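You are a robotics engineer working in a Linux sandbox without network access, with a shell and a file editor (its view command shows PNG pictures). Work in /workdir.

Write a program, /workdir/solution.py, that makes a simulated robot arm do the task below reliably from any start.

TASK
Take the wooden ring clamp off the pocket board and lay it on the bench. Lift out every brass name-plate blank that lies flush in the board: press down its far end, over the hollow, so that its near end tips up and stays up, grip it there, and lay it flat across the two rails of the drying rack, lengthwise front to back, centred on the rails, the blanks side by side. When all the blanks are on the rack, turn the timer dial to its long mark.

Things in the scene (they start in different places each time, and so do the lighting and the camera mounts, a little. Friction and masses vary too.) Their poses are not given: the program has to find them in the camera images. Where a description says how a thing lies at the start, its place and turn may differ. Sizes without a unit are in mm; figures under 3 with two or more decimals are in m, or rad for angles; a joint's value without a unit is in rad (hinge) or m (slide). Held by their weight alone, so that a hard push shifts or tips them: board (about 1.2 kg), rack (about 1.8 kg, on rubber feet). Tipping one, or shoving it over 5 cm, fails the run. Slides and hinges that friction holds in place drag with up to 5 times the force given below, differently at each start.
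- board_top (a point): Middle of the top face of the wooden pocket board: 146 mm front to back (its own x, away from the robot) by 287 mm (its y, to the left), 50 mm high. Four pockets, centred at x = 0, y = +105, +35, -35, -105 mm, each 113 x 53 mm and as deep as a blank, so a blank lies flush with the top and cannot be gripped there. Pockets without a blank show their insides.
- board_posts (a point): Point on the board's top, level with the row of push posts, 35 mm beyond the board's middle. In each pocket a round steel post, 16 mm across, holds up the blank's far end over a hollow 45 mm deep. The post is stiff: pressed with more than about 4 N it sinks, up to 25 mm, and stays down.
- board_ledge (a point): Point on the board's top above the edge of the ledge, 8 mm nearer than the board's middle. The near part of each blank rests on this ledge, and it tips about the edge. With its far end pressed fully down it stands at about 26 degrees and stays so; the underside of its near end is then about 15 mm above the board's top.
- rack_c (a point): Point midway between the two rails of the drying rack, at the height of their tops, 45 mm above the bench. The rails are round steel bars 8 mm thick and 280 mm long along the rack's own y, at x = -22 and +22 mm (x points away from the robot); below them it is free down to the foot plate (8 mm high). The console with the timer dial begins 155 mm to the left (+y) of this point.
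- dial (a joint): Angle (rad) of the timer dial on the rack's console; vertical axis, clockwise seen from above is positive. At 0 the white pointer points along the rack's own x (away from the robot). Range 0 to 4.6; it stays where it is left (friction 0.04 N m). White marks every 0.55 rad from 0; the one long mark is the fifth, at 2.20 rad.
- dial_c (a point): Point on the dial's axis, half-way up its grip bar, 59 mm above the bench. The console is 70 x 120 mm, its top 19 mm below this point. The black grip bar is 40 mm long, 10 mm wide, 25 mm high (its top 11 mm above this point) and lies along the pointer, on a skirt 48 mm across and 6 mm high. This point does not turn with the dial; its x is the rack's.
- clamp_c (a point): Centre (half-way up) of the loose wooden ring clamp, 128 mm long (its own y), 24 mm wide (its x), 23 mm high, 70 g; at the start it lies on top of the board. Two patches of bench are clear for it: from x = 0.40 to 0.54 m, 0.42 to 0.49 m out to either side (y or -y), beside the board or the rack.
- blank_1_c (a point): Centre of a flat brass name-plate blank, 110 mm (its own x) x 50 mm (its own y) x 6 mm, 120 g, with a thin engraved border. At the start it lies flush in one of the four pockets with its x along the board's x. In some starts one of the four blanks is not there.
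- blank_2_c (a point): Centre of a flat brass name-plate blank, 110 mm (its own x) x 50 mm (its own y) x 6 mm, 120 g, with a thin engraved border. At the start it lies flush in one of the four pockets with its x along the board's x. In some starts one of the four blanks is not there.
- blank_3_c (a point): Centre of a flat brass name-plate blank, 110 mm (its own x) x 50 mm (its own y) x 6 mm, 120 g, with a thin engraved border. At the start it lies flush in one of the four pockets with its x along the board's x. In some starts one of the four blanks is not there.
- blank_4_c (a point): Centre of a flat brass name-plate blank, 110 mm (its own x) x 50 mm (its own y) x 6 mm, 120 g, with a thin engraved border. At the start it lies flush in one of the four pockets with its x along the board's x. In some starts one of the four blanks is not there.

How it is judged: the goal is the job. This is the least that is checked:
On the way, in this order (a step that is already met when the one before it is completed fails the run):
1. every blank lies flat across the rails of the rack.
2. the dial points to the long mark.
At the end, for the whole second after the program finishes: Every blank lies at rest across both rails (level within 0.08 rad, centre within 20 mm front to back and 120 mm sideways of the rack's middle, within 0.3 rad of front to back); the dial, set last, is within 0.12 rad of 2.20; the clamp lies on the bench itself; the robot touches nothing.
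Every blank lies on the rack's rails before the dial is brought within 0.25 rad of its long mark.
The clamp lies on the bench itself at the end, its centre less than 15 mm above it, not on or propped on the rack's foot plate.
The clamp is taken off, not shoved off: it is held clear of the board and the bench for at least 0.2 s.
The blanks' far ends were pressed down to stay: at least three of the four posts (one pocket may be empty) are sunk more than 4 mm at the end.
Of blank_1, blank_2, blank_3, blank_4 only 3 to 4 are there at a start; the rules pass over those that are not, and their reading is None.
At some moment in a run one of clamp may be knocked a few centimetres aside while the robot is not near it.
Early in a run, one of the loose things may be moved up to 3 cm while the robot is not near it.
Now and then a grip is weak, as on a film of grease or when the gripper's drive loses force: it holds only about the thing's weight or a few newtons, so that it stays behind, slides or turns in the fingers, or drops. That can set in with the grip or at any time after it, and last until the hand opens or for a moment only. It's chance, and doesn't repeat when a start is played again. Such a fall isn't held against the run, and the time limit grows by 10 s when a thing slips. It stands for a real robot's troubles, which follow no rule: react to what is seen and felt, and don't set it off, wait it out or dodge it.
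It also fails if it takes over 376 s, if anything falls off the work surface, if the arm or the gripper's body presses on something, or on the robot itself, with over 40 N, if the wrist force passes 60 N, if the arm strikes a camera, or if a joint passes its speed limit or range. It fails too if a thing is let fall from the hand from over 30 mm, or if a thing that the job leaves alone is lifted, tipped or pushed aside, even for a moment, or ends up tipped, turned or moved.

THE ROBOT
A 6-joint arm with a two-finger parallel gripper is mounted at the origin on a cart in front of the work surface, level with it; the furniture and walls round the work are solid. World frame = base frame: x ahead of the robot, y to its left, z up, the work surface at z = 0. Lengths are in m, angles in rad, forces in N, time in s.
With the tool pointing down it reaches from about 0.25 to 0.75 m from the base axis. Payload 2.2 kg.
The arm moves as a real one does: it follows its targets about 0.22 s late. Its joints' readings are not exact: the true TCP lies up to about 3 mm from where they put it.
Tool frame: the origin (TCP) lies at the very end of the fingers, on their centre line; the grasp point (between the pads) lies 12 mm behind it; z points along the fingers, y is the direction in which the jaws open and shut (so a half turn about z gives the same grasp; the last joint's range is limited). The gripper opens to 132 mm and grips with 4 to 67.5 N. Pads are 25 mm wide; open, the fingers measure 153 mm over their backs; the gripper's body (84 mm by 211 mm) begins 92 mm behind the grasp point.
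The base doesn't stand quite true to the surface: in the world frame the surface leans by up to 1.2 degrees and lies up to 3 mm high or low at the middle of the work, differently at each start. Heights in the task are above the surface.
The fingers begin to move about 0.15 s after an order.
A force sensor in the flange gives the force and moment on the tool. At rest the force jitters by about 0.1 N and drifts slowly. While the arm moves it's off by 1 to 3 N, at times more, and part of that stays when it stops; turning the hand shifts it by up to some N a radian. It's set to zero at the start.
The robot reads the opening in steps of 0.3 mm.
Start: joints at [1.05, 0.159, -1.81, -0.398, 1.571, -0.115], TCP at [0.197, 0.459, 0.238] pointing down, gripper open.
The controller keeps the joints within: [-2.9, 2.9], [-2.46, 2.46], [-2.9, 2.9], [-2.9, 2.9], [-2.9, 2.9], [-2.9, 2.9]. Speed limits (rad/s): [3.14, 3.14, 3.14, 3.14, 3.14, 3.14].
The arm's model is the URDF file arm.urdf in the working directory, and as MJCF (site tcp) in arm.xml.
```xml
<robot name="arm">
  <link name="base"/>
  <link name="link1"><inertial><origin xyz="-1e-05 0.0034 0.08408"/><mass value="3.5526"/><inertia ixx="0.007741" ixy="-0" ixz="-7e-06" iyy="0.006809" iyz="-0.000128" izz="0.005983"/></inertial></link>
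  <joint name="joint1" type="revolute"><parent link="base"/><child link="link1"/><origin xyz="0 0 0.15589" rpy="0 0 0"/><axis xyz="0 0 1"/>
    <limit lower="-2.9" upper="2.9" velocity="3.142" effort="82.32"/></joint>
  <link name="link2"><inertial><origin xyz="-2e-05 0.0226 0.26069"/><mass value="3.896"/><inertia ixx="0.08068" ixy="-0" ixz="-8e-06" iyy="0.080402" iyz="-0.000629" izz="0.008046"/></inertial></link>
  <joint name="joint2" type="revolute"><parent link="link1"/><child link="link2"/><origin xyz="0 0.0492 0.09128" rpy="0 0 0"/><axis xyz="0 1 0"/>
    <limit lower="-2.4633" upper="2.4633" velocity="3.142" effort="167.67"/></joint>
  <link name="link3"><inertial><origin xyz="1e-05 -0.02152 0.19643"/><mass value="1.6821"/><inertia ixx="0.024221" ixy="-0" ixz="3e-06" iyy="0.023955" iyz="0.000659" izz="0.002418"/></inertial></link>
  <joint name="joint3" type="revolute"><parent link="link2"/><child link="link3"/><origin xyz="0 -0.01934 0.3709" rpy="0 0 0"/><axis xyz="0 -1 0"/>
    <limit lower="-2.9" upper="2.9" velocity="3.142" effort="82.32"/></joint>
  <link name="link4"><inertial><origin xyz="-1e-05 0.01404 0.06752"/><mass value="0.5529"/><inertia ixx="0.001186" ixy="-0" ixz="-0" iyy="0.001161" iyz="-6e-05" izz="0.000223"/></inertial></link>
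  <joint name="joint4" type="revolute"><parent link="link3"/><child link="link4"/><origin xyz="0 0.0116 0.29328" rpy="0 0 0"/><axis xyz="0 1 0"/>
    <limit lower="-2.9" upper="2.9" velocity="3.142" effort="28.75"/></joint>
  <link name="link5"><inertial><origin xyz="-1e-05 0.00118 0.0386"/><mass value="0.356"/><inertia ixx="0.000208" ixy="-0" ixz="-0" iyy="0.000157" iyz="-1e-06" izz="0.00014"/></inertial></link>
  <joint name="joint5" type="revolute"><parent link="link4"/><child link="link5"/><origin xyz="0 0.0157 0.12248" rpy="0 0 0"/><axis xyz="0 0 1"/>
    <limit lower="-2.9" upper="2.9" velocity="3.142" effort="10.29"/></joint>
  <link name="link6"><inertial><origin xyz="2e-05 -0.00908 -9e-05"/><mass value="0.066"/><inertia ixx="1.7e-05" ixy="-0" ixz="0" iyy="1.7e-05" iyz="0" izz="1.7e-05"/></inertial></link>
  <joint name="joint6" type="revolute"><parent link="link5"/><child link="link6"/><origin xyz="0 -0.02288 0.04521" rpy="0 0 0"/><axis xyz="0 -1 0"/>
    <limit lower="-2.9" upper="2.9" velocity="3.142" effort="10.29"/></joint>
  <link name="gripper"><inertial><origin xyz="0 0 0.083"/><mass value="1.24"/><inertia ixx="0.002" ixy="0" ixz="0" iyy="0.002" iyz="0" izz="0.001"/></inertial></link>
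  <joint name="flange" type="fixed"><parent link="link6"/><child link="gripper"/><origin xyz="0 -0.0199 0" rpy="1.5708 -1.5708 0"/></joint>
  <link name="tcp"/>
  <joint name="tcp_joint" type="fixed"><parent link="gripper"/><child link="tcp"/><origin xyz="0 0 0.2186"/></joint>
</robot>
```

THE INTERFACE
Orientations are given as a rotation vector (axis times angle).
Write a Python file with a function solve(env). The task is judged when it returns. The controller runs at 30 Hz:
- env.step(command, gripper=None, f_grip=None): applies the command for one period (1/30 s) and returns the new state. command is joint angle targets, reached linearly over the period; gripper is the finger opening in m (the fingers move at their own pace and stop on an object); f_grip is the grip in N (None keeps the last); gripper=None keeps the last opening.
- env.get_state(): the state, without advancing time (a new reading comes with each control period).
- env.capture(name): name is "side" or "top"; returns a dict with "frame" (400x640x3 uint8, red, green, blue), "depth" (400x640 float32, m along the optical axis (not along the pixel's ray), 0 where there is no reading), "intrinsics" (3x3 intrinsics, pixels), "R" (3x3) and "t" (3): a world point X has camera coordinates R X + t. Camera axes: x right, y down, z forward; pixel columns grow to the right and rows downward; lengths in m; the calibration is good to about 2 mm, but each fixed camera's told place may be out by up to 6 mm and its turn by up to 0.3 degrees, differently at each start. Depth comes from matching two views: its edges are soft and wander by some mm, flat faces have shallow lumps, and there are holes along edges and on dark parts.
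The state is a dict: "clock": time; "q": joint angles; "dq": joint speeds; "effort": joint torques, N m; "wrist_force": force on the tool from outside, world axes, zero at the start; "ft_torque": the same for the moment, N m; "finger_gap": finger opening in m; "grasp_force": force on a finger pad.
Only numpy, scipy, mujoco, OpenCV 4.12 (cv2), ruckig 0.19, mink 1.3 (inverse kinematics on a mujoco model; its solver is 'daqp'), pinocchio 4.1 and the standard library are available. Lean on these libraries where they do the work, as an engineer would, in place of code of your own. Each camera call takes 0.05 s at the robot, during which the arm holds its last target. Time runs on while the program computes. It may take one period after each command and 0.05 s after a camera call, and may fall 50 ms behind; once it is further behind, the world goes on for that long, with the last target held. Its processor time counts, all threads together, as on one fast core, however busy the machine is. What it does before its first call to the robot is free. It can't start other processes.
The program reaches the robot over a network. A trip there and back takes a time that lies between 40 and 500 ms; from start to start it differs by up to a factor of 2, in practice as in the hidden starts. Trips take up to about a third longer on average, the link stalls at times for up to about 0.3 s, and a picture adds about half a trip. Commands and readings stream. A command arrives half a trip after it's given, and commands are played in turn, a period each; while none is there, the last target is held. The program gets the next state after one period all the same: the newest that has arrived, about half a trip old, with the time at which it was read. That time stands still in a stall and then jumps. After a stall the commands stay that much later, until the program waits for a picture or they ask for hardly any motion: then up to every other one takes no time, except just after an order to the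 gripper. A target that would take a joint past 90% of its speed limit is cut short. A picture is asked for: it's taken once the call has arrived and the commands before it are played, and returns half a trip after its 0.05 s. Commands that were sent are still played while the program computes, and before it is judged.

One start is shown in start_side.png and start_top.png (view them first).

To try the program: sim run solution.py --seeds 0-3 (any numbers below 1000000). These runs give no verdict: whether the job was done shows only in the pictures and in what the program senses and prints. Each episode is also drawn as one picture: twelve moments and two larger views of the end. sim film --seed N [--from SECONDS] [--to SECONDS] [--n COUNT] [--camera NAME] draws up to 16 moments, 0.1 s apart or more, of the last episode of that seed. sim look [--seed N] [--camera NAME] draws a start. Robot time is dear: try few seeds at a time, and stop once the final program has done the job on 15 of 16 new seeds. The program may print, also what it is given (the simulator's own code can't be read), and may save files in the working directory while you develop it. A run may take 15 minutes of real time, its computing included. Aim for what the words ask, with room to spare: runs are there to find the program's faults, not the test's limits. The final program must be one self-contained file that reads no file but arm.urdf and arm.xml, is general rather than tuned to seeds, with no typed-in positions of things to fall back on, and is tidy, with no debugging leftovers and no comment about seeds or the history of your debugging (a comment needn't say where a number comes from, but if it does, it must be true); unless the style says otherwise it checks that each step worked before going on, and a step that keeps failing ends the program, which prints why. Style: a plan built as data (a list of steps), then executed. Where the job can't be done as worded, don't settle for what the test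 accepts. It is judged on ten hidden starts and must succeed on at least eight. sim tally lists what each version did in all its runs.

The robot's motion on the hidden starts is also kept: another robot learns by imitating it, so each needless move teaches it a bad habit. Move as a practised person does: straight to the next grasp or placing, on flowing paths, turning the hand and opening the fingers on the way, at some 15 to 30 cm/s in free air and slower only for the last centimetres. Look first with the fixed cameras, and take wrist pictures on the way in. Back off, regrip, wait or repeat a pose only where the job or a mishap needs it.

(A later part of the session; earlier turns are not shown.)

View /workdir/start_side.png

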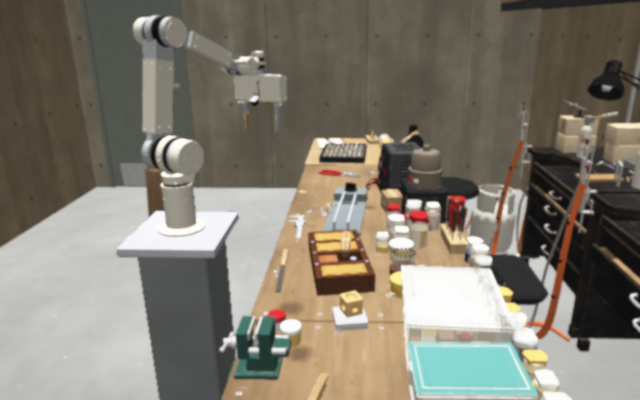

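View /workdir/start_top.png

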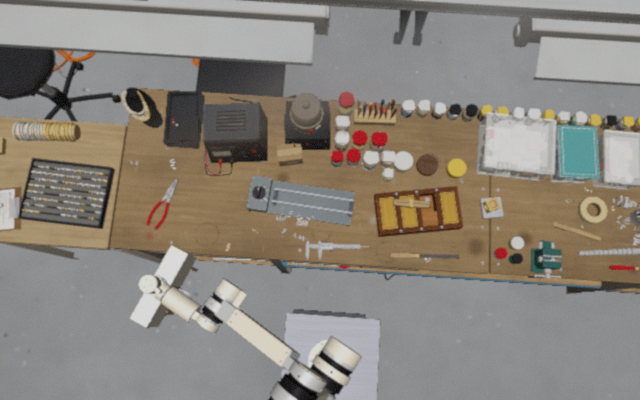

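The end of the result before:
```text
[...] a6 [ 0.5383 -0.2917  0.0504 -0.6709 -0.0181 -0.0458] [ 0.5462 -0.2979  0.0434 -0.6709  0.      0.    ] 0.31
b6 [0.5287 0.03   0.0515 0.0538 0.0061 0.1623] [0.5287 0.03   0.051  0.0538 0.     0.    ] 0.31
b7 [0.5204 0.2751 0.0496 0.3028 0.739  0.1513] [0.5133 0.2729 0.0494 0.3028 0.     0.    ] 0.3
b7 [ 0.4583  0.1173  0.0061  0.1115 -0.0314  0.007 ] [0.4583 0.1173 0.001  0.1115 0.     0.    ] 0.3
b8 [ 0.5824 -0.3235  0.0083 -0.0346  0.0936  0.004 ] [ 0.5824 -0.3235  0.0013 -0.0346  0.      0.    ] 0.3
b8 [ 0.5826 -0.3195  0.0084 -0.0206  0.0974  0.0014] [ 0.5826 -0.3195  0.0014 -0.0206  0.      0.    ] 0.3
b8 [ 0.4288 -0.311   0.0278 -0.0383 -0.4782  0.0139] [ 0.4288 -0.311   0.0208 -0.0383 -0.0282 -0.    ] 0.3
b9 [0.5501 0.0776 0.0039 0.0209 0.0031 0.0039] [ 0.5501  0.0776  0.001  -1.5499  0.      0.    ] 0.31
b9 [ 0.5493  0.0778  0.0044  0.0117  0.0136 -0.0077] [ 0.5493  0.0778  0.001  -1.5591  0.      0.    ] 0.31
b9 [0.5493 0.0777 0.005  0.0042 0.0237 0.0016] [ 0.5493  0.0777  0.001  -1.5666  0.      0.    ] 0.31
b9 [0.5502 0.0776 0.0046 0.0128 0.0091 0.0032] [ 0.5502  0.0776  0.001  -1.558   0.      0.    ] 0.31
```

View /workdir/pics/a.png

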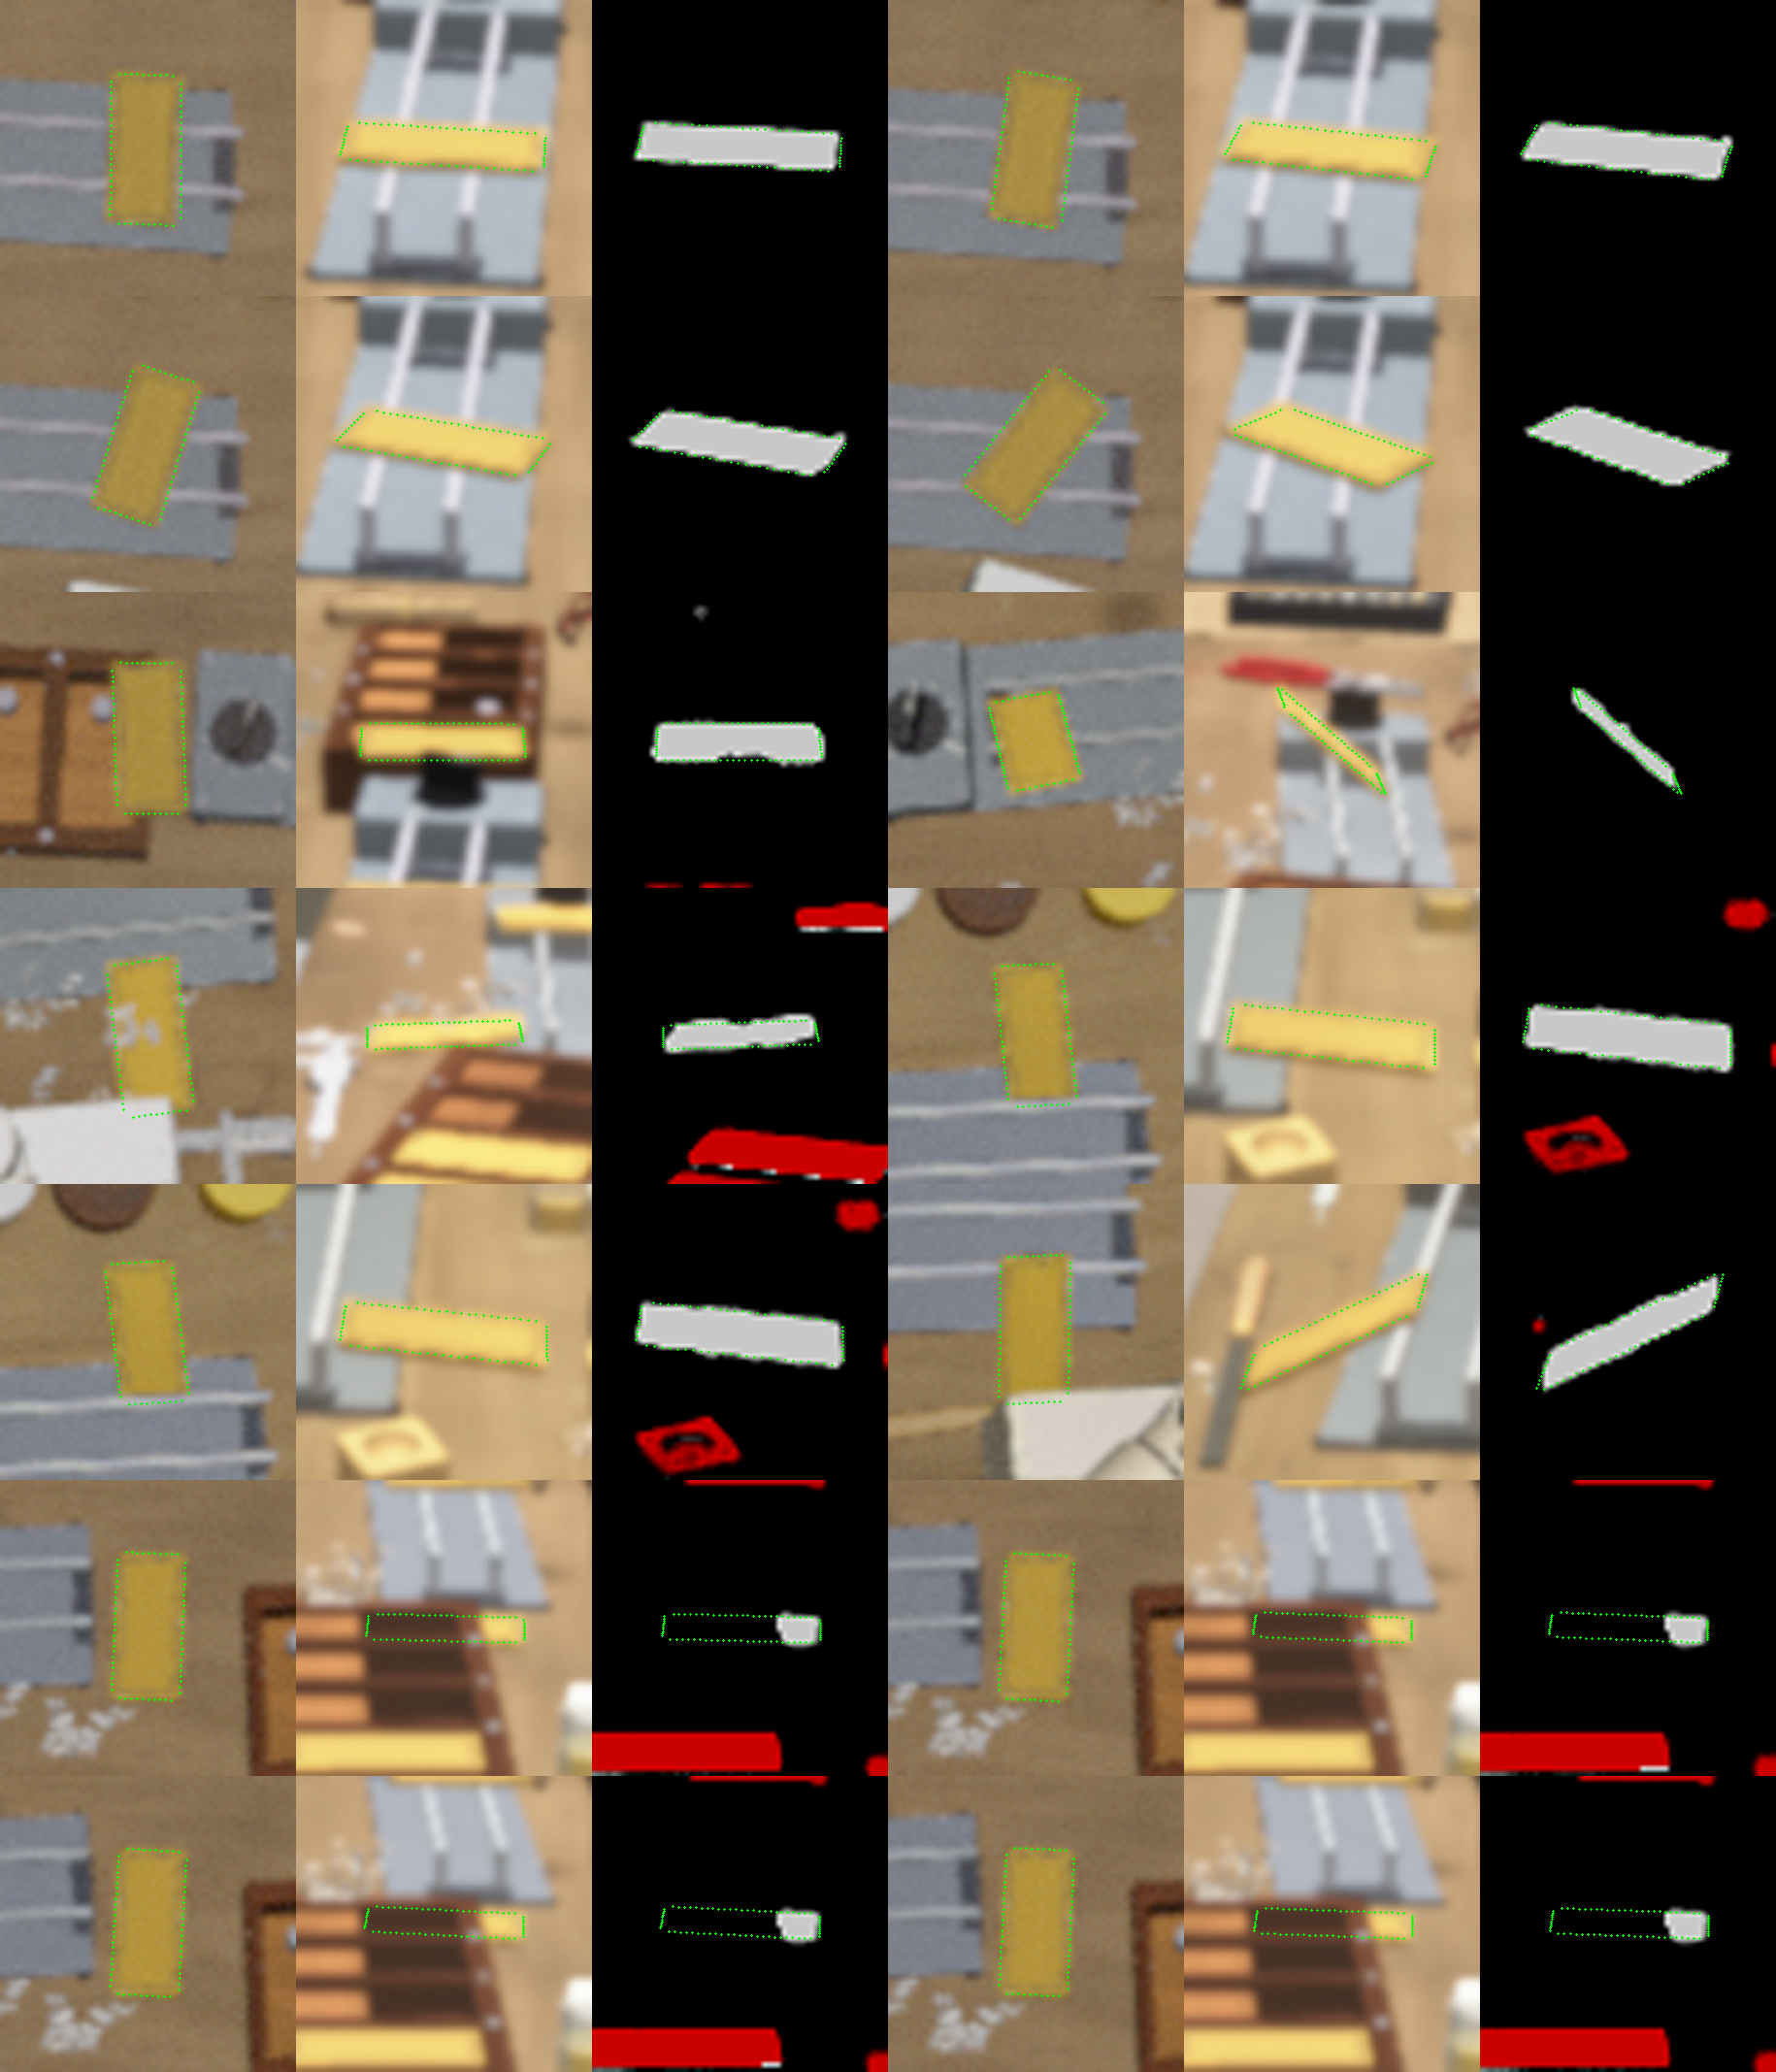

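```bash
cd /workdir; python - <<'E'
from dev.ed import *
rep("PIVOT_GRIP, DIAL_GRIP = 15, 50, 10, 35","DIAL_GRIP = 15, 50, 35\nLIGHT_GRIP = 18  # holds a blank level, but lets it turn or slide if it meets something\nSTRAY_ROOM = 0.009  # by how much the fingers open wider than a stray blank")
rep("= PIVOT_GRIP","= LIGHT_GRIP");rep("ATTEMPTS = 5","ATTEMPTS = 6")
rep("WRIST_RANGE = 2.8","STAND_BACK_X = 0.31  # drawn in this far, the hand leaves the top camera a clear view\nWRIST_RANGE = 2.8")
between('STRAY_ROOM = 0.009  # by how much the fingers open wider than a stray blank\n\n\ndef',"class Job:",'''

def finger_points(hand, gap):
    """Points in the last two centimetres of both fingers."""
    return body_points(hand, np.array([
        (x, side * y, z) for x in np.linspace(-PAD_WIDTH / 2, PAD_WIDTH / 2, 5)
        for y in (gap / 2, gap / 2 + FINGER_THICK) for side in (1, -1)
        for z in np.linspace(0, 0.02, 5)]))


''')
rep('''    def sees_dial(''','''    def clearance(self, hand, gap, margin):
        """How far the fingers could go down from a hand pose before they meet a known thing."""
        points = finger_points(hand, gap)
        return np.min(points[:, 2] - self.skyline(points, margin))

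    def sees_dial(''')
between("            tips = finger_tips(Grip","                    for margin in (0.0,","            room = [min(self.clearance(hand, width + STRAY_ROOM, margin), 0.007)\n")
between("        tips = finger_tips(grip)","        arm.glide","        doubt = 0.005 + max(-self.clearance(grip.hand, grip.width + STRAY_ROOM, 0.006), 0)\n")
rep("        # The hand's pitch on the rack","""        resting = self.skyline(body_points(blank, BLANK_FACE), 0.0).max() + BLANK_THICK / 2
        if not blank[4:].any() and 0 < blank[2] - resting < 0.012:
            blank[2] = resting
        # The hand's pitch on the rack""")
rep("def set_down(self, travel, width, name)","def set_down(self, travel, speed, width, name)");rep("feel_down(travel, SET_DOWN)","feel_down(travel, speed)")
rep("set_down(0.012, ","set_down(0.012, SET_DOWN, ")
between("        up = over(arm.pose, TRAVEL_Z + 0.02)","        return self.look()",'''        up = over(arm.pose, TRAVEL_Z + 0.01)
        back = np.r_[STAND_BACK_X, up[1], TRAVEL_Z + 0.01, up[3], 0, 0]
        if np.allclose(up, back, atol=0.005):  # the view from here did not help, so step aside
            back[1] -= np.copysign(0.2, up[1])
            back[3] = 0
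        arm.glide(up, back)
''')
rep('in the slot."""\n    rim','in the slot; None if hidden."""\n    rim')
rep('''    x, y = within(rack, pose)
    return (seen.mean() > 0.2 and brass[seen].mean() > 0.85
            and abs(np.median(height[seen]) - RAIL_TOP) < 0.025
            and abs(x) < 0.012 and abs(y - slot) < 0.009 and abs(pose[2] - rack[2]) < 0.13)''','''    if seen.mean() < 0.3:
        return None
    x, y = within(rack, pose)
    return bool(brass[seen].mean() > 0.85 and abs(np.median(height[seen]) - RAIL_TOP) < 0.02
                and abs(x) < 0.012 and abs(y - slot) < 0.009 and abs(pose[2] - rack[2]) < 0.13)''')
between("def find_clamp","def lies_on_rack",'''def find_clamp(view, board, first_view):
    """The clamp's pose and the height it rests on: pale wood on the board, or new elsewhere."""
    z = BOARD_TOP + CLAMP_HIGH
    rgb = REACH.draw(view, view.rgb, z)
    wood = (rgb[..., 0] > 1.25 * rgb[..., 2]) & covers(board, BOARD_SIZE, REACH.xy, 0.06)
    wood &= REACH.draw(view, view.height * (1 - view.blocked), z) > BOARD_TOP - 0.012
    dull = np.median(first_view.patch(first_view.blue, board, BOARD_SIZE, BOARD_TOP))
    candidates = [(wood * np.clip((rgb[..., 2] / dull - 1.2) / 0.3, 0, 1), BOARD_TOP, view.blue)]
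    if view is not first_view:
        change = np.abs(view.rgb - first_view.rgb).mean(axis=-1)
        new = np.clip(change / 15, 0, 1) + np.clip((view.height - first_view.height) / 0.012, 0, 1)
        new *= (1 - view.blocked) * (1 - first_view.blocked) * (1 - view.brass) * (1 - view.grey) / 2
        off_board = ~covers(board, BOARD_SIZE, REACH.xy)
        for rest, level in ((0.0, view.height < RAIL_TOP), (RAIL_TOP, view.height > RAIL_TOP)):
            candidates.append((REACH.draw(view, new * level, rest + CLAMP_HIGH) * off_board, rest, change))
    pose, score, rest, image = max(
        ((*REACH.search(evidence, CLAMP_SIZE, 0.010, ANY_TURN), rest, image)
         for evidence, rest, image in candidates), key=lambda found: found[1])
    if score < 0.22:
        raise StepFailed("the clamp is not to be seen")
    return view.refine(pose, [(image, outline(CLAMP_SIZE, rest + 0.8 * CLAMP_HIGH), 8)]), rest


''')
between("    def move_clamp","        arm.order_grip(CLAMP_GRIP)",'''    def grip_on_clamp(self, view):
        """The hand pose across the clamp's middle."""
        clamp, rest = find_clamp(view, self.board, self.first_view)
        yaw = wrap_half(clamp[2] + np.pi / 2 - 0.7) + 0.7  # nearest to the hand's turn at the start
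        if yaw - np.arctan2(clamp[1], clamp[0]) > WRIST_RANGE - 0.1:
            yaw -= np.pi
        flat = np.r_[clamp[:2], yaw]
        grip = full(flat, rest + 0.009)
        body_z, first = grip[2] + BODY_BOTTOM, self.first_view
        if first.patch(first.height, flat, np.add(BODY_SIZE, 0.03), body_z).max() > body_z - 0.01:
            grip[5] = -0.18 * np.sin(yaw)  # lean the body away from tall things behind the work
        return grip

    def move_clamp(self, attempt):
        arm = self.arm
        if attempt == 0:
            # A second look on the way in catches a clamp that has been knocked aside.
            above = over(self.grip_on_clamp(self.first_view), 0.14)
            back = (arm.pose - above)[:3]
            arm.glide(above + np.r_[0.2 * back / np.linalg.norm(back), 0, 0, 0], openings={0: 0.08})
        grip = self.grip_on_clamp(self.stand_back() if attempt else self.look())
        gaps = [gap for gap in (0.08, 0.05, 0.036) if self.clearance(grip, gap, 0.004) > 0]
        if not gaps and self.clamp_taken and grip[2] < CLAMP_HIGH:
            print("the clamp fell to the bench where the fingers have no room; it stays there")
            return
        if not gaps:
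            raise StepFailed("there is no room for the fingers beside the clamp")
        arm.reach(over(grip, 0.14), grip, openings={0: gaps[0]})
''')
rep('''        down = full(self.clamp_spot''','''        self.clamp_taken = True
        down = full(self.clamp_spot''')
rep("        self.tilt = None  # of the blank last pressed\n","        self.tilt = None  # of the blank last pressed\n        self.clamp_taken = False\n")
rep("self.first_view = view = View","self.first_view = self.last_view = view = View")
rep("        view = View(shot, self.bench, self.hand_eye.correction, self.first_view.palette)\n","        view = View(shot, self.bench, self.hand_eye.correction, self.first_view.palette)\n        self.last_view = view\n")
rep("def reach_stray(self, view, pocket)","def reach_stray(self, view)")
rep('''        x, y = within(part(self.board, 0, pocket), blank)
        if (abs(x) < 0.012 and abs(y) < 0.008 and abs(blank[3] - self.board[2]) < 0.12
                and abs(blank[4] - self.tilt) < 0.2):''','''        x, y = within(self.board, blank)
        if (abs(x) < 0.012 and np.abs(y - POCKETS_Y).min() < 0.008
                and abs(blank[3] - self.board[2]) < 0.12 and abs(blank[4] - self.tilt) < 0.18):''')
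between("    def rack_blank","    # -- the dial",'''    def draw_clear(self, grip):
        """Slide a gripped blank out from under the rails, if it lies under them."""
        points = body_points(grip.blank, BLANK_FACE)
        x, y = within(self.rack, points).T
        side = np.sign(x.mean())
        low = (np.abs(y) < RAIL_LENGTH / 2) & (points[:, 2] < RAIL_TOP - RAIL_THICK)
        overlap = RAIL_X + RAIL_THICK + 0.002 - np.min(side * x[low], initial=np.inf)
        if overlap > 0 and points[:, 2].max() < RAIL_TOP:
            shift = on((0, 0, self.rack[2]), side * overlap, 0)
            self.arm.glide(grip.hand + np.r_[shift, 0.008, 0, 0, 0], speed=0.08)

    def lay_blank(self, grip, slot, trusted):
        """Close the fingers and take the blank to its slot; `trusted` if its pose is well known."""
        arm = self.arm

        def lost():
            return arm.lost(grip.width)

        arm.order_grip(BLANK_GRIP)
        self.look()
        arm.confirm_grip(grip.width, "blank")
        goal = full(part(self.rack, 0, slot), RAIL_TOP + BLANK_THICK / 2)
        down = carried(grip.hand, grip.blank, goal)
        self.draw_clear(grip)
        arm.glide(over(arm.pose, CARRY_Z), over(down, CARRY_Z), abort=lost)

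        # Held by its end, a blank swings down if the grip weakens.
        droop, held_at = 0.0, within(self.rack, down)[0]
        if held_at < -0.015 and not lost():
            droop = measure_droop(self.look_from_side(), lifted(goal, CARRY_Z - down[2]), held_at)
        if lost():
            raise StepFailed("the blank slipped from the fingers")
        speed = SET_DOWN if trusted else PROBE
        if droop > 0.35:
            print(f"the blank has swung down {np.degrees(droop):.0f} degrees in the fingers")
            self.swing_level(slot, down, droop)
        else:
            down[4] -= droop
            doubt = 0.004 if self.filled and abs(droop) < 0.08 else 0.007
            doubt += max(-self.clearance(down, grip.width, 0.002), 0)
            arm.grip_force = LIGHT_GRIP
            arm.glide(lifted(down, 0.04), lifted(down, doubt), end_speed=speed, abort=lost)
        touch = arm.set_down(arm.pose[2] - down[2] + 0.008, speed, grip.width, "blank")
        if touch and trusted and abs(droop) < 0.08 and abs(touch.position[2] - down[2]) < 0.005:
            self.bench.touch(touch.position, down[2])

        arm.order_release(0.008)
        laid = lies_on_rack(self.look(), self.rack, slot)
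        arm.confirm_release()
        if laid is None:
            laid = lies_on_rack(self.stand_back(), self.rack, slot)
        if not laid:
            raise StepFailed("the blank is not seen lying squarely on the rails")

    def rack_blank(self, attempt, pocket, slot):
        arm = self.arm
        if attempt == 0:
            grip = self.grip_in_pocket(part(self.board, 0, pocket))
            arm.reach(over(arm.pose, BOARD_TOP + 0.022), over(grip.hand, BOARD_TOP + 0.022),
                      grip.hand, speed=0.15, openings={1: 0.066})
            self.lay_blank(grip, slot, trusted=True)
        elif not lies_on_rack(self.stand_back(), self.rack, slot):
            self.lay_blank(self.reach_stray(self.last_view), slot, trusted=False)
        self.filled.append(slot)

    def check_rack(self, attempt, slots):
        """Make sure that no blank has been disturbed since it was laid; lay it again if so."""
        view = self.stand_back() if attempt else self.last_view
        astray = [slot for slot in slots if lies_on_rack(view, self.rack, slot) is False]
        if astray and attempt:
            self.filled = [slot for slot in slots if slot != astray[-1]]
            self.lay_blank(self.reach_stray(view), astray.pop(), trusted=False)
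        if astray:
            raise StepFailed("a blank does not lie squarely on the rails")

''')
rep('''    return plan + [Step("turn''','''    return plan + [Step("confirm that every blank is on the rack", job.check_rack, (slots,)),
                   Step("turn''')
rep('"""One flowing move through the waypoints; False if `abort` braked it on the way.','"""One flowing move through the waypoints, braked on the way if `abort` says so.')
rep("        return whole\n","")
rep("moving, whole = True, True","moving = True");rep("if whole and abort and abort():\n                whole = False\n","if abort and abort():\n")
E
./go 9-12 "{2:('weak',1.0,1.4),3:('weak',1.3,19),4:(.004,1.5,9)}"
```

```text
seed 9: ran (93.68 s, 1.37 s of it while the program computed)
  peaks : {'wrist_N': 42.75, 'joint_speed': 0.67}
  printed:
    the blank has swung down 90 degrees in the fingers
    the blank has swung down 92 degrees in the fingers
    lay blank 3 on the rack, attempt 1: the blank slipped from the fingers
    lay blank 3 on the rack, attempt 2: the blank slipped from the fingers
    done
    clamp[ 0.522 -0.099 -0.023  0.05 ]; clamp[ 0.522 -0.099 -0.019  0.05 ]; t10 z=10.7; t14 z=51.1; depth=9.5; droop=90; t26 z=43.3; t30 z=50.6; depth=10.0; droop=92; t41 z=43.9; t45 z=50.4; depth=9.8; t52 back dial=0.63 rack[0.5511 0.2591 0.1002] board[ 0.0018  0.0058 -0.0531]; t53 STRAY [ 0.5464  0.0781  0.0049 -0.0566  0.0199 -0.0063]; GRIP [0.5464 0.0781 0.001  1.5141 0.     0.    ]; t56 z=3.9; t60 back dial=0.63 rack[0.5521 0.2599 0.1022] board[ 0.0028  0.0068 -0.0374]; t60 STRAY [ 0.5873  0.0765  0.0035 -0.0719  0.0048  0.0009]; GRIP [0.5873 0.0765 0.001  1.4989 0.     0.    ]; t65 z=-0.6; t70 z=44.6; t73 back dial=0.64 rack[0.5523 0.2594 0.1009] board[-0.0012  0.0064 -0.0044]; t77 z=50.2; depth=10.4; droop=16; t84 z=55.6; t92 back dial=2.23 rack[0.5506 0.2582 0.1076] board[-0.0012  0.0064 -0.0044]
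    saved data/r_1372.pkl
seed 10: ran (87.64 s, 1.29 s of it while the program computed)
  peaks : {'wrist_N': 25.19, 'joint_speed': 0.44}
  printed:
    lay blank 1 on the rack, attempt 1: the blank slipped from the fingers
    the blank has swung down 70 degrees in the fingers
    lay blank 2 on the rack, attempt 1: the blank slipped from the fingers
    done
    clamp[ 0.538  0.213 -0.082  0.05 ]; clamp[ 0.538  0.21  -0.079  0.05 ]; t10 z=8.3; t14 z=52.2; depth=9.8; t20 back dial=0.32 rack[ 0.5268 -0.2609  0.0784] board[-0.0008 -0.001  -0.009 ]; t21 STRAY [0.5518 0.124  0.0453 0.2115 0.2002 0.0109]; droop=70; t32 z=47.9; t36 z=50.1; depth=10.0; t43 back dial=0.32 rack[ 0.5268 -0.2609  0.0793] board[-0.0008  0.0019 -0.0163]; t44 STRAY [ 0.5336  0.1951  0.046   0.2605  0.1798 -0.0017]; droop=0; t52 z=47.6; t56 z=49.6; depth=10.3; droop=-2; t65 z=46.6; t69 z=49.9; depth=10.4; droop=0; t78 z=43.5; t86 back dial=2.22 rack[ 0.5266 -0.2625  0.0884] board[ 0.0018  0.0022 -0.0062]
    saved data/r_41219.pkl
seed 11: ran (109.13 s, 1.64 s of it while the program computed)
  peaks : {'wrist_N': 28.41, 'joint_speed': 0.46}
  printed:
    lay blank 1 on the rack, attempt 1: the blank slipped from the fingers
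    the blank has swung down 84 degrees in the fingers
    lay blank 1 on the rack, attempt 2: the blank is not seen lying squarely on the rails
    lay blank 2 on the rack, attempt 1: the blank slipped from the fingers
    lay blank 3 on the rack, attempt 1: the blank is not seen lying squarely on the rails
    done
    clamp[ 0.537  0.144 -0.099  0.05 ]; clamp[ 0.538  0.145 -0.103  0.05 ]; t10 z=9.7; t15 z=49.3; depth=9.9; t21 back dial=0.32 rack[ 0.4903 -0.3069 -0.089 ] board[-0.0002 -0.0001 -0.01  ]; t22 STRAY [ 0.5059  0.0032  0.0463 -0.0863  0.189   0.0169]; droop=84; t33 z=44.9; t35 back dial=0.35 rack[ 0.4904 -0.3068 -0.089 ] board[ 0.0001  0.0006 -0.0074]; t39 z=50.1; depth=10.3; t46 back dial=0.34 rack[ 0.4904 -0.3069 -0.0883] board[ 0.0015  0.0005 -0.0019]; t47 STRAY [ 0.498  -0.1625  0.049   0.1022  0.0236  0.0546]; GRIP [ 0.498  -0.1625  0.043  -1.4686  0.      0.    ]; t52 z=None; t57 z=42.7; t59 back dial=0.39 rack[ 0.4921 -0.3076 -0.0869] board[ 0.002   0.     -0.0088]; t63 z=49.8; depth=10.4; droop=-4; t71 z=46.4; t74 back dial=0.39 rack[ 0.4908 -0.308  -0.0877] board[ 0.0029 -0.0013 -0.0049]; t74 STRAY [ 0.5027 -0.2501  0.0476 -0.0661  0.0106  0.0101]; GRIP [ 0.4927 -0.2494  0.0416 -0.0661  0.      0.    ]; t80 z=None; t85 z=43.0; t87 back dial=0.37 rack[ 0.4906 -0.3082 -0.0874] board[ 0.0012 -0.0005 -0.0171]; t91 z=50.4; depth=10.1; droop=0; t100 z=41.4; t108 back dial=2.23 rack[ 0.4895 -0.3092 -0.0809] board[ 0.0012 -0.0005 -0.0171]
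    saved data/r_25575.pkl
seed 12: ran (86.69 s, 0.98 s of it while the program computed)
  peaks : {'wrist_N': 22.64, 'joint_speed': 0.39}
  printed:
    the blank has swung down 90 degrees in the fingers
    the blank has swung down 88 degrees in the fingers
    lay blank 3 on the rack, attempt 1: the blank slipped from the fingers
    done
    clamp[ 0.556 -0.214  0.393  0.05 ]; clamp[ 0.553 -0.207  0.38   0.05 ]; t11 z=10.6; t15 z=54.1; depth=10.1; droop=90; t26 z=44.4; t31 z=50.1; depth=10.2; droop=88; t42 z=44.3; t47 z=50.2; depth=10.1; t53 back dial=0.70 rack[ 0.5176  0.2504 -0.0944] board[ 0.002   0.0104 -0.0291]; t54 STRAY [ 0.5316 -0.2283  0.0454  0.0406  0.1434 -0.0015]; droop=0; t62 z=43.6; t67 z=50.1; depth=10.0; droop=2; t76 z=42.8; t85 back dial=2.14 rack[ 0.5172  0.251  -0.0882] board[-0.0001  0.0128 -0.0172]
    saved data/r_5739.pkl
seed 9 drawn, picture: /workdir/pics/film_46_9.png
seed 10 drawn, picture: /workdir/pics/film_46_10.png
seed 11 drawn, picture: /workdir/pics/film_46_11.png
seed 12 drawn, picture: /workdir/pics/film_46_12.png
4 run
```

```bash
cd /workdir; for p in 1372:c9 41219:c10 25575:c11 5739:c12; do cp data/r_${p%:*}.pkl data/r_${p#*:}.pkl; done; python - <<'E'
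from dev.lg import *
log,pics,marks=load('c9');T=np.array([l[2]['clock'] for l in log]);show(log,np.searchsorted(T,55.3),np.searchsorted(T,58.3),4);print();show(log,np.searchsorted(T,79.7),np.searchsorted(T,85.3),5)
S=[p for p in pics if 52<p[2]['clock']<61 and p[0]=='top']+[p for p in pics if 82<p[2]['clock']]
log,pics,marks=load('c11');S+=[p for p in pics if 33<p[2]['clock']<36 or 68<p[2]['clock']<74.1 or p is pics[-1]]
sheet(S)
log,pics,marks=load('c12');T=np.array([l[2]['clock'] for l in log]);print();show(log,np.searchsorted(T,79.5),np.searchsorted(T,84),5)
E
```

View /workdir/pics/a.png

```text
1487 55.3 [546.4  78.1   6.6] [546.2  83.2  38.8] [ 1.   1.8 -1.1] [-0.01 -0.01 -0.01] 119.0 0
1491 55.42 [546.4  78.1   6.2] [545.9  82.9  22.1] [ 0.2  1.4 -0.7] [-0.01  0.01 -0.01] 119.0 0
1495 55.56 [546.4  78.1   5.7] [546.3  81.5  13. ] [-0.   1.3 -0.5] [-0.01 -0.01 -0.02] 119.0 0
1499 55.69 [546.4  78.1   5.2] [546.5  79.8   9.1] [ 0.1  2.  -0.8] [-0.02  0.   -0.02] 119.0 0
1503 55.83 [546.4  78.1   4.8] [546.6  78.8   7.3] [ 0.1  1.3 -0.4] [-0.01  0.01 -0.02] 119.0 0
1507 55.96 [546.4  78.1   4.3] [546.5  78.3   6.3] [-0.1  1.5  0. ] [-0.01 -0.01 -0.03] 119.0 0
1511 56.09 [546.4  78.1   3.8] [546.5  78.1   5.5] [ 0.1  1.3 -0.1] [-0.01 -0.01 -0.02] 119.0 0
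1515 56.23 [546.4  78.1   3.4] [546.4  78.1   4.9] [-0.   1.6 -0.4] [-0.01 -0.01 -0.02] 119.0 0
1519 56.36 [546.4  78.1   2.9] [546.7  78.1   4.7] [-0.6  1.4  1.8] [-0.01  0.03 -0.02] 119.0 1
1523 56.49 [546.4  78.1   5.8] [547.   78.1   4.5] [-1.   1.2  3.8] [-0.02  0.02 -0.02] 119.0 2
1527 56.98 [546.4  78.1   5.8] [548.1  78.1   4.8] [-5.6  1.1 24.3] [-0.01  0.14 -0.02] 105.3 58
1531 57.1 [546.4  78.1   9.6] [549.1  78.2   6.4] [-5.4  2.7 23.8] [ 0.17  2.14 -0.04] 61.4 12
1535 57.23 [546.6  78.2  22.6] [549.   78.1   6.3] [-4.4  1.7 18.8] [ 0.03  1.36 -0.04] 23.1 9
1539 57.35 [546.7  78.3  37.4] [548.8  78.1   6.2] [-4.7  1.7 21.1] [ 0.02  1.27 -0.02] 2.3 11
1543 57.49 [546.7  78.3  43.8] [545.6  77.9   6.6] [-0.2  1.6 -1.1] [-0.02  0.01 -0.02] 0.3 0
1547 57.58 [546.7  78.3  44.2] [543.5  77.8  11. ] [-0.   1.6 -2. ] [ 0.01 -0.02 -0.03] 0.3 0
1551 57.58 [546.8  78.3  48. ] [543.5  77.8  11. ] [-0.   1.6 -2. ] [ 0.01 -0.02 -0.03] 0.3 0
1555 57.88 [546.9  78.4  61.8] [546.3  77.9  40.1] [0.2 2.1 0.3] [ 0.   -0.03 -0.03] 0.3 0
1559 58.04 [546.6  78.6  86.3] [546.2  77.9  42.7] [ 0.3  1.2 -0.8] [ 0.   -0.02 -0.02] 0.3 0
1563 58.17 [525.2  78.7 110.5] [546.2  77.9  43.8] [ 0.3  1.4 -0.6] [ 0.   -0.02 -0.02] 0.3 0

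2131 79.72 [ 488.8 -247.6   55.3] [ 488.9 -247.6   55.5] [-3.7 -3.2 -0.2] [ 0.   -0.04  0.08] 61.4 0
2136 79.89 [ 488.8 -247.6   56.1] [ 488.7 -248.1   55.5] [-4.1 -3.9 -0. ] [-0.1   0.03  0.11] 49.4 50
2141 80.06 [ 488.9 -247.5   68.5] [ 488.7 -248.1   55.5] [-4.1 -3.6  0.1] [-0.07  0.01  0.11] 49.4 50
2146 80.23 [ 489.1 -247.3   97.5] [ 488.7 -248.1   55.5] [-3.9 -3.6 -0.1] [-0.08  0.01  0.1 ] 49.4 50
2151 80.4 [ 489.8 -243.4  139.9] [ 485.4 -246.    57.7] [-3.5 -5.3 -4.1] [-0.59 -0.03  0.02] 49.4 50
2156 80.57 [ 492.7 -212.5  169.7] [ 485.2 -245.4   79.2] [-2.9 -3.6 -1.6] [-0.01 -0.    0.1 ] 49.4 50
2161 80.73 [ 496.4 -168.4  172.8] [ 485.9 -245.4  115. ] [-4.7 -5.5 -2.4] [-0.14  0.02  0.1 ] 49.4 50
2166 80.89 [ 500.2 -124.   172.5] [ 488.9 -230.8  149.9] [-5.2 -4.5 -1.4] [-0.08  0.14  0.1 ] 49.4 50
2171 81.08 [504.  -79.5 172.2] [ 493.8 -190.6  167.6] [-3.3 -3.7 -0.6] [-0.02  0.12  0.1 ] 49.4 50
2176 81.24 [507.7 -35.1 171.9] [ 497.4 -147.2  169.5] [-3.7 -3.5 -2.6] [-0.02  0.13  0.09] 49.4 50
2181 81.39 [511.5   9.4 171.6] [ 500.9 -108.7  169.7] [-3.  -3.7 -1.7] [-0.03  0.17  0.1 ] 49.4 50
2186 81.56 [515.3  53.8 171.3] [505.1 -65.5 169.6] [-3.6 -3.1 -1.9] [-0.03  0.23  0.11] 49.4 50
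2191 81.74 [519.   97.7 171. ] [509.8 -16.3 169.7] [-2.9 -4.3 -2.7] [-0.01  0.28  0.11] 49.4 50
2196 81.91 [521.9 131.5 170.7] [514.7  27.8 173.3] [-3.8 -4.1 -1.3] [-0.05  0.34  0.1 ] 49.4 50
2201 82.07 [523.3 148.8 170.6] [518.5  69.6 173.3] [-4.6 -3.7 -1. ] [-0.02  0.4   0.1 ] 49.4 50
2206 82.22 [523.6 151.7 170.6] [520.3 106.5 171.7] [-4.  -2.  -1.5] [0.02 0.42 0.12] 49.4 50
2211 82.74 [523.5 151.7 167.3] [523.1 150.3 170.3] [-4.5 -3.5 -1.9] [-0.05  0.48  0.1 ] 49.1 50
2216 82.91 [523.4 151.6 150.9] [523.4 151.3 170.5] [-4.5 -3.5 -1.8] [-0.05  0.49  0.11] 49.7 18
2221 83.08 [523.1 151.4 120.5] [526.7 152.2 172. ] [-4.2 -3.5 -1.5] [-0.06  0.6   0.11] 49.4 18
2226 83.24 [522.8 151.2  85.3] [528.4 152.5 163.2] [-3.3 -3.2 -1. ] [-0.07  0.52  0.11] 49.4 18
2231 83.4 [522.6 151.   60.4] [529.9 152.8 141.2] [-4.3 -3.2 -1.1] [-0.08  0.6   0.09] 49.4 18
2236 83.58 [522.5 151.   51.3] [529.6 152.6 103.5] [-3.9 -3.2 -1.2] [-0.1   0.82  0.1 ] 49.4 18
2241 83.74 [522.5 151.   50.1] [527.  152.   74.2] [-4.3 -3.4 -2.7] [-0.12  0.95  0.09] 49.4 18
2246 83.89 [522.5 151.   48.9] [525.1 151.5  58.6] [-4.6 -3.6 -1.5] [-0.09  0.79  0.1 ] 49.4 18
2251 84.08 [522.5 151.   47.8] [524.3 151.4  53.2] [-4.6 -3.1  0.9] [-0.07  0.42  0.13] 49.4 18
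2256 84.25 [522.6 151.   57.2] [523.9 151.3  51.3] [-3.2 -3.4  1.4] [-0.03  0.18  0.12] 49.4 18
2261 84.75 [522.6 151.   57.2] [522.3 150.9  55.2] [-4.1 -3.6  0. ] [-0.08  0.62  0.1 ] 56.5 0
2266 84.92 [522.7 151.1  63.4] [522.5 151.   56.5] [-4.3 -3.6 -0.3] [-0.08  0.63  0.11] 57.5 0
2271 85.08 [522.9 151.7  85.7] [522.5 151.   57. ] [-4.4 -3.6 -0.2] [-0.08  0.63  0.1 ] 57.5 0
2276 85.24 [524.  179.4 104.6] [522.3 150.9  59.8] [-3.9 -3.5 -1. ] [-0.09  0.65  0.1 ] 57.5 0

2098 79.52 [534.5 440.2  55.1] [528.5 417.5 114.7] [ 0.9 -1.2  1.2] [0.08 0.07 0.08] 40.0 0
2103 79.67 [534.6 440.2  54. ] [530.7 432.4  95.8] [ 1.7 -1.5  0.8] [0.13 0.09 0.07] 40.0 0
2108 79.86 [534.6 440.2  54. ] [532.6 437.2  69.2] [ 1.9 -2.2 -0.3] [0.08 0.1  0.09] 40.0 0
2113 80.0 [534.6 440.2  54. ] [533.8 438.7  58.5] [ 0.8 -1.8 -0.7] [0.09 0.1  0.08] 40.0 0
2118 80.18 [534.6 440.2  54. ] [534.4 439.7  55. ] [ 1.7 -2.   0.2] [0.08 0.11 0.08] 40.0 0
2123 80.36 [534.6 440.2  54. ] [534.4 440.   54.2] [ 1.4 -1.7 -0. ] [0.07 0.11 0.08] 40.0 0
2128 80.53 [534.6 440.2  54. ] [534.3 440.   53.9] [ 1.3 -1.8  0.1] [0.08 0.11 0.08] 28.6 0
2133 80.68 [534.6 440.2  54. ] [534.6 440.4  53.9] [-2.8 -4.8  1.4] [-0.74  1.28  0.09] 9.8 35
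2138 80.86 [534.6 440.2  54. ] [534.6 440.4  53.9] [-2.8 -4.8  1.3] [-0.78  1.25  0.09] 9.8 35
2143 81.01 [534.6 440.2  54. ] [534.6 440.4  53.9] [-2.7 -4.6  1.4] [-0.76  1.25  0.08] 9.8 35
2148 81.19 [534.6 440.2  54. ] [534.6 440.4  53.9] [-2.9 -4.6  1.2] [-0.73  1.19  0.15] 9.8 35
2153 81.35 [534.6 440.2  54. ] [534.6 440.4  53.9] [-1.9 -4.1  0.3] [-0.52  0.95  0.16] 9.8 35
2158 81.53 [534.6 440.2  54. ] [534.7 440.4  54. ] [-0.2 -1.9 -1.1] [-0.11  0.43  0.15] 9.8 35
2163 81.69 [534.6 440.2  54. ] [534.7 440.4  54. ] [ 2.1 -0.1 -2.3] [ 0.35 -0.2   0.16] 9.8 35
2168 81.86 [534.6 440.2  54. ] [534.8 440.4  54. ] [ 4.3  2.1 -4.8] [ 0.74 -0.88  0.16] 9.8 35
2173 82.02 [534.6 440.2  54. ] [534.8 440.4  54. ] [ 5.2  1.9 -4.9] [ 0.73 -1.02  0.16] 9.8 35
2178 82.17 [534.6 440.2  54. ] [534.8 440.4  54. ] [ 4.1  2.4 -4.2] [ 0.61 -1.06  0.13] 9.8 35
2183 82.35 [534.6 440.2  54. ] [534.9 440.3  54. ] [ 5.6  2.6 -5.1] [ 0.62 -1.3   0.13] 9.8 35
2188 82.53 [534.6 440.2  54. ] [534.9 440.3  54. ] [ 5.   2.3 -4.6] [ 0.55 -1.25  0.12] 9.8 35
2193 82.69 [534.6 440.2  54. ] [534.9 440.3  54. ] [ 4.5  1.9 -4.7] [ 0.43 -1.26  0.11] 9.8 35
2198 82.86 [534.6 440.2  54. ] [534.9 440.2  54. ] [ 4.7  2.2 -4.6] [ 0.52 -1.24  0.12] 9.8 35
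2203 83.0 [534.6 440.2  54. ] [534.9 440.2  54. ] [ 4.8  2.3 -4.7] [ 0.52 -1.25  0.13] 9.8 35
2208 83.17 [534.6 440.2  54. ] [534.9 440.4  54.2] [-1.   0.7 -0.2] [-0.02 -0.01  0.02] 27.3 0
2213 83.35 [534.5 440.2  60.2] [534.9 440.4  54.2] [-0.7  1.   0.2] [-0.04 -0.01  0.  ] 29.6 0
2218 83.53 [534.  440.4  82.5] [534.9 440.4  54.2] [-0.8  0.6  0. ] [-0.03 -0.01  0.  ] 29.9 0
2223 83.69 [511.4 440.7 109.8] [534.5 440.1  54. ] [-0.4  1.   0. ] [-0.03 -0.02  0.01] 29.9 0
2228 83.85 [466.9 440.7 113.7] [533.1 439.1  61.7] [-1.3  1.5 -2.2] [-0.05 -0.01 -0.  ] 29.9 0
```

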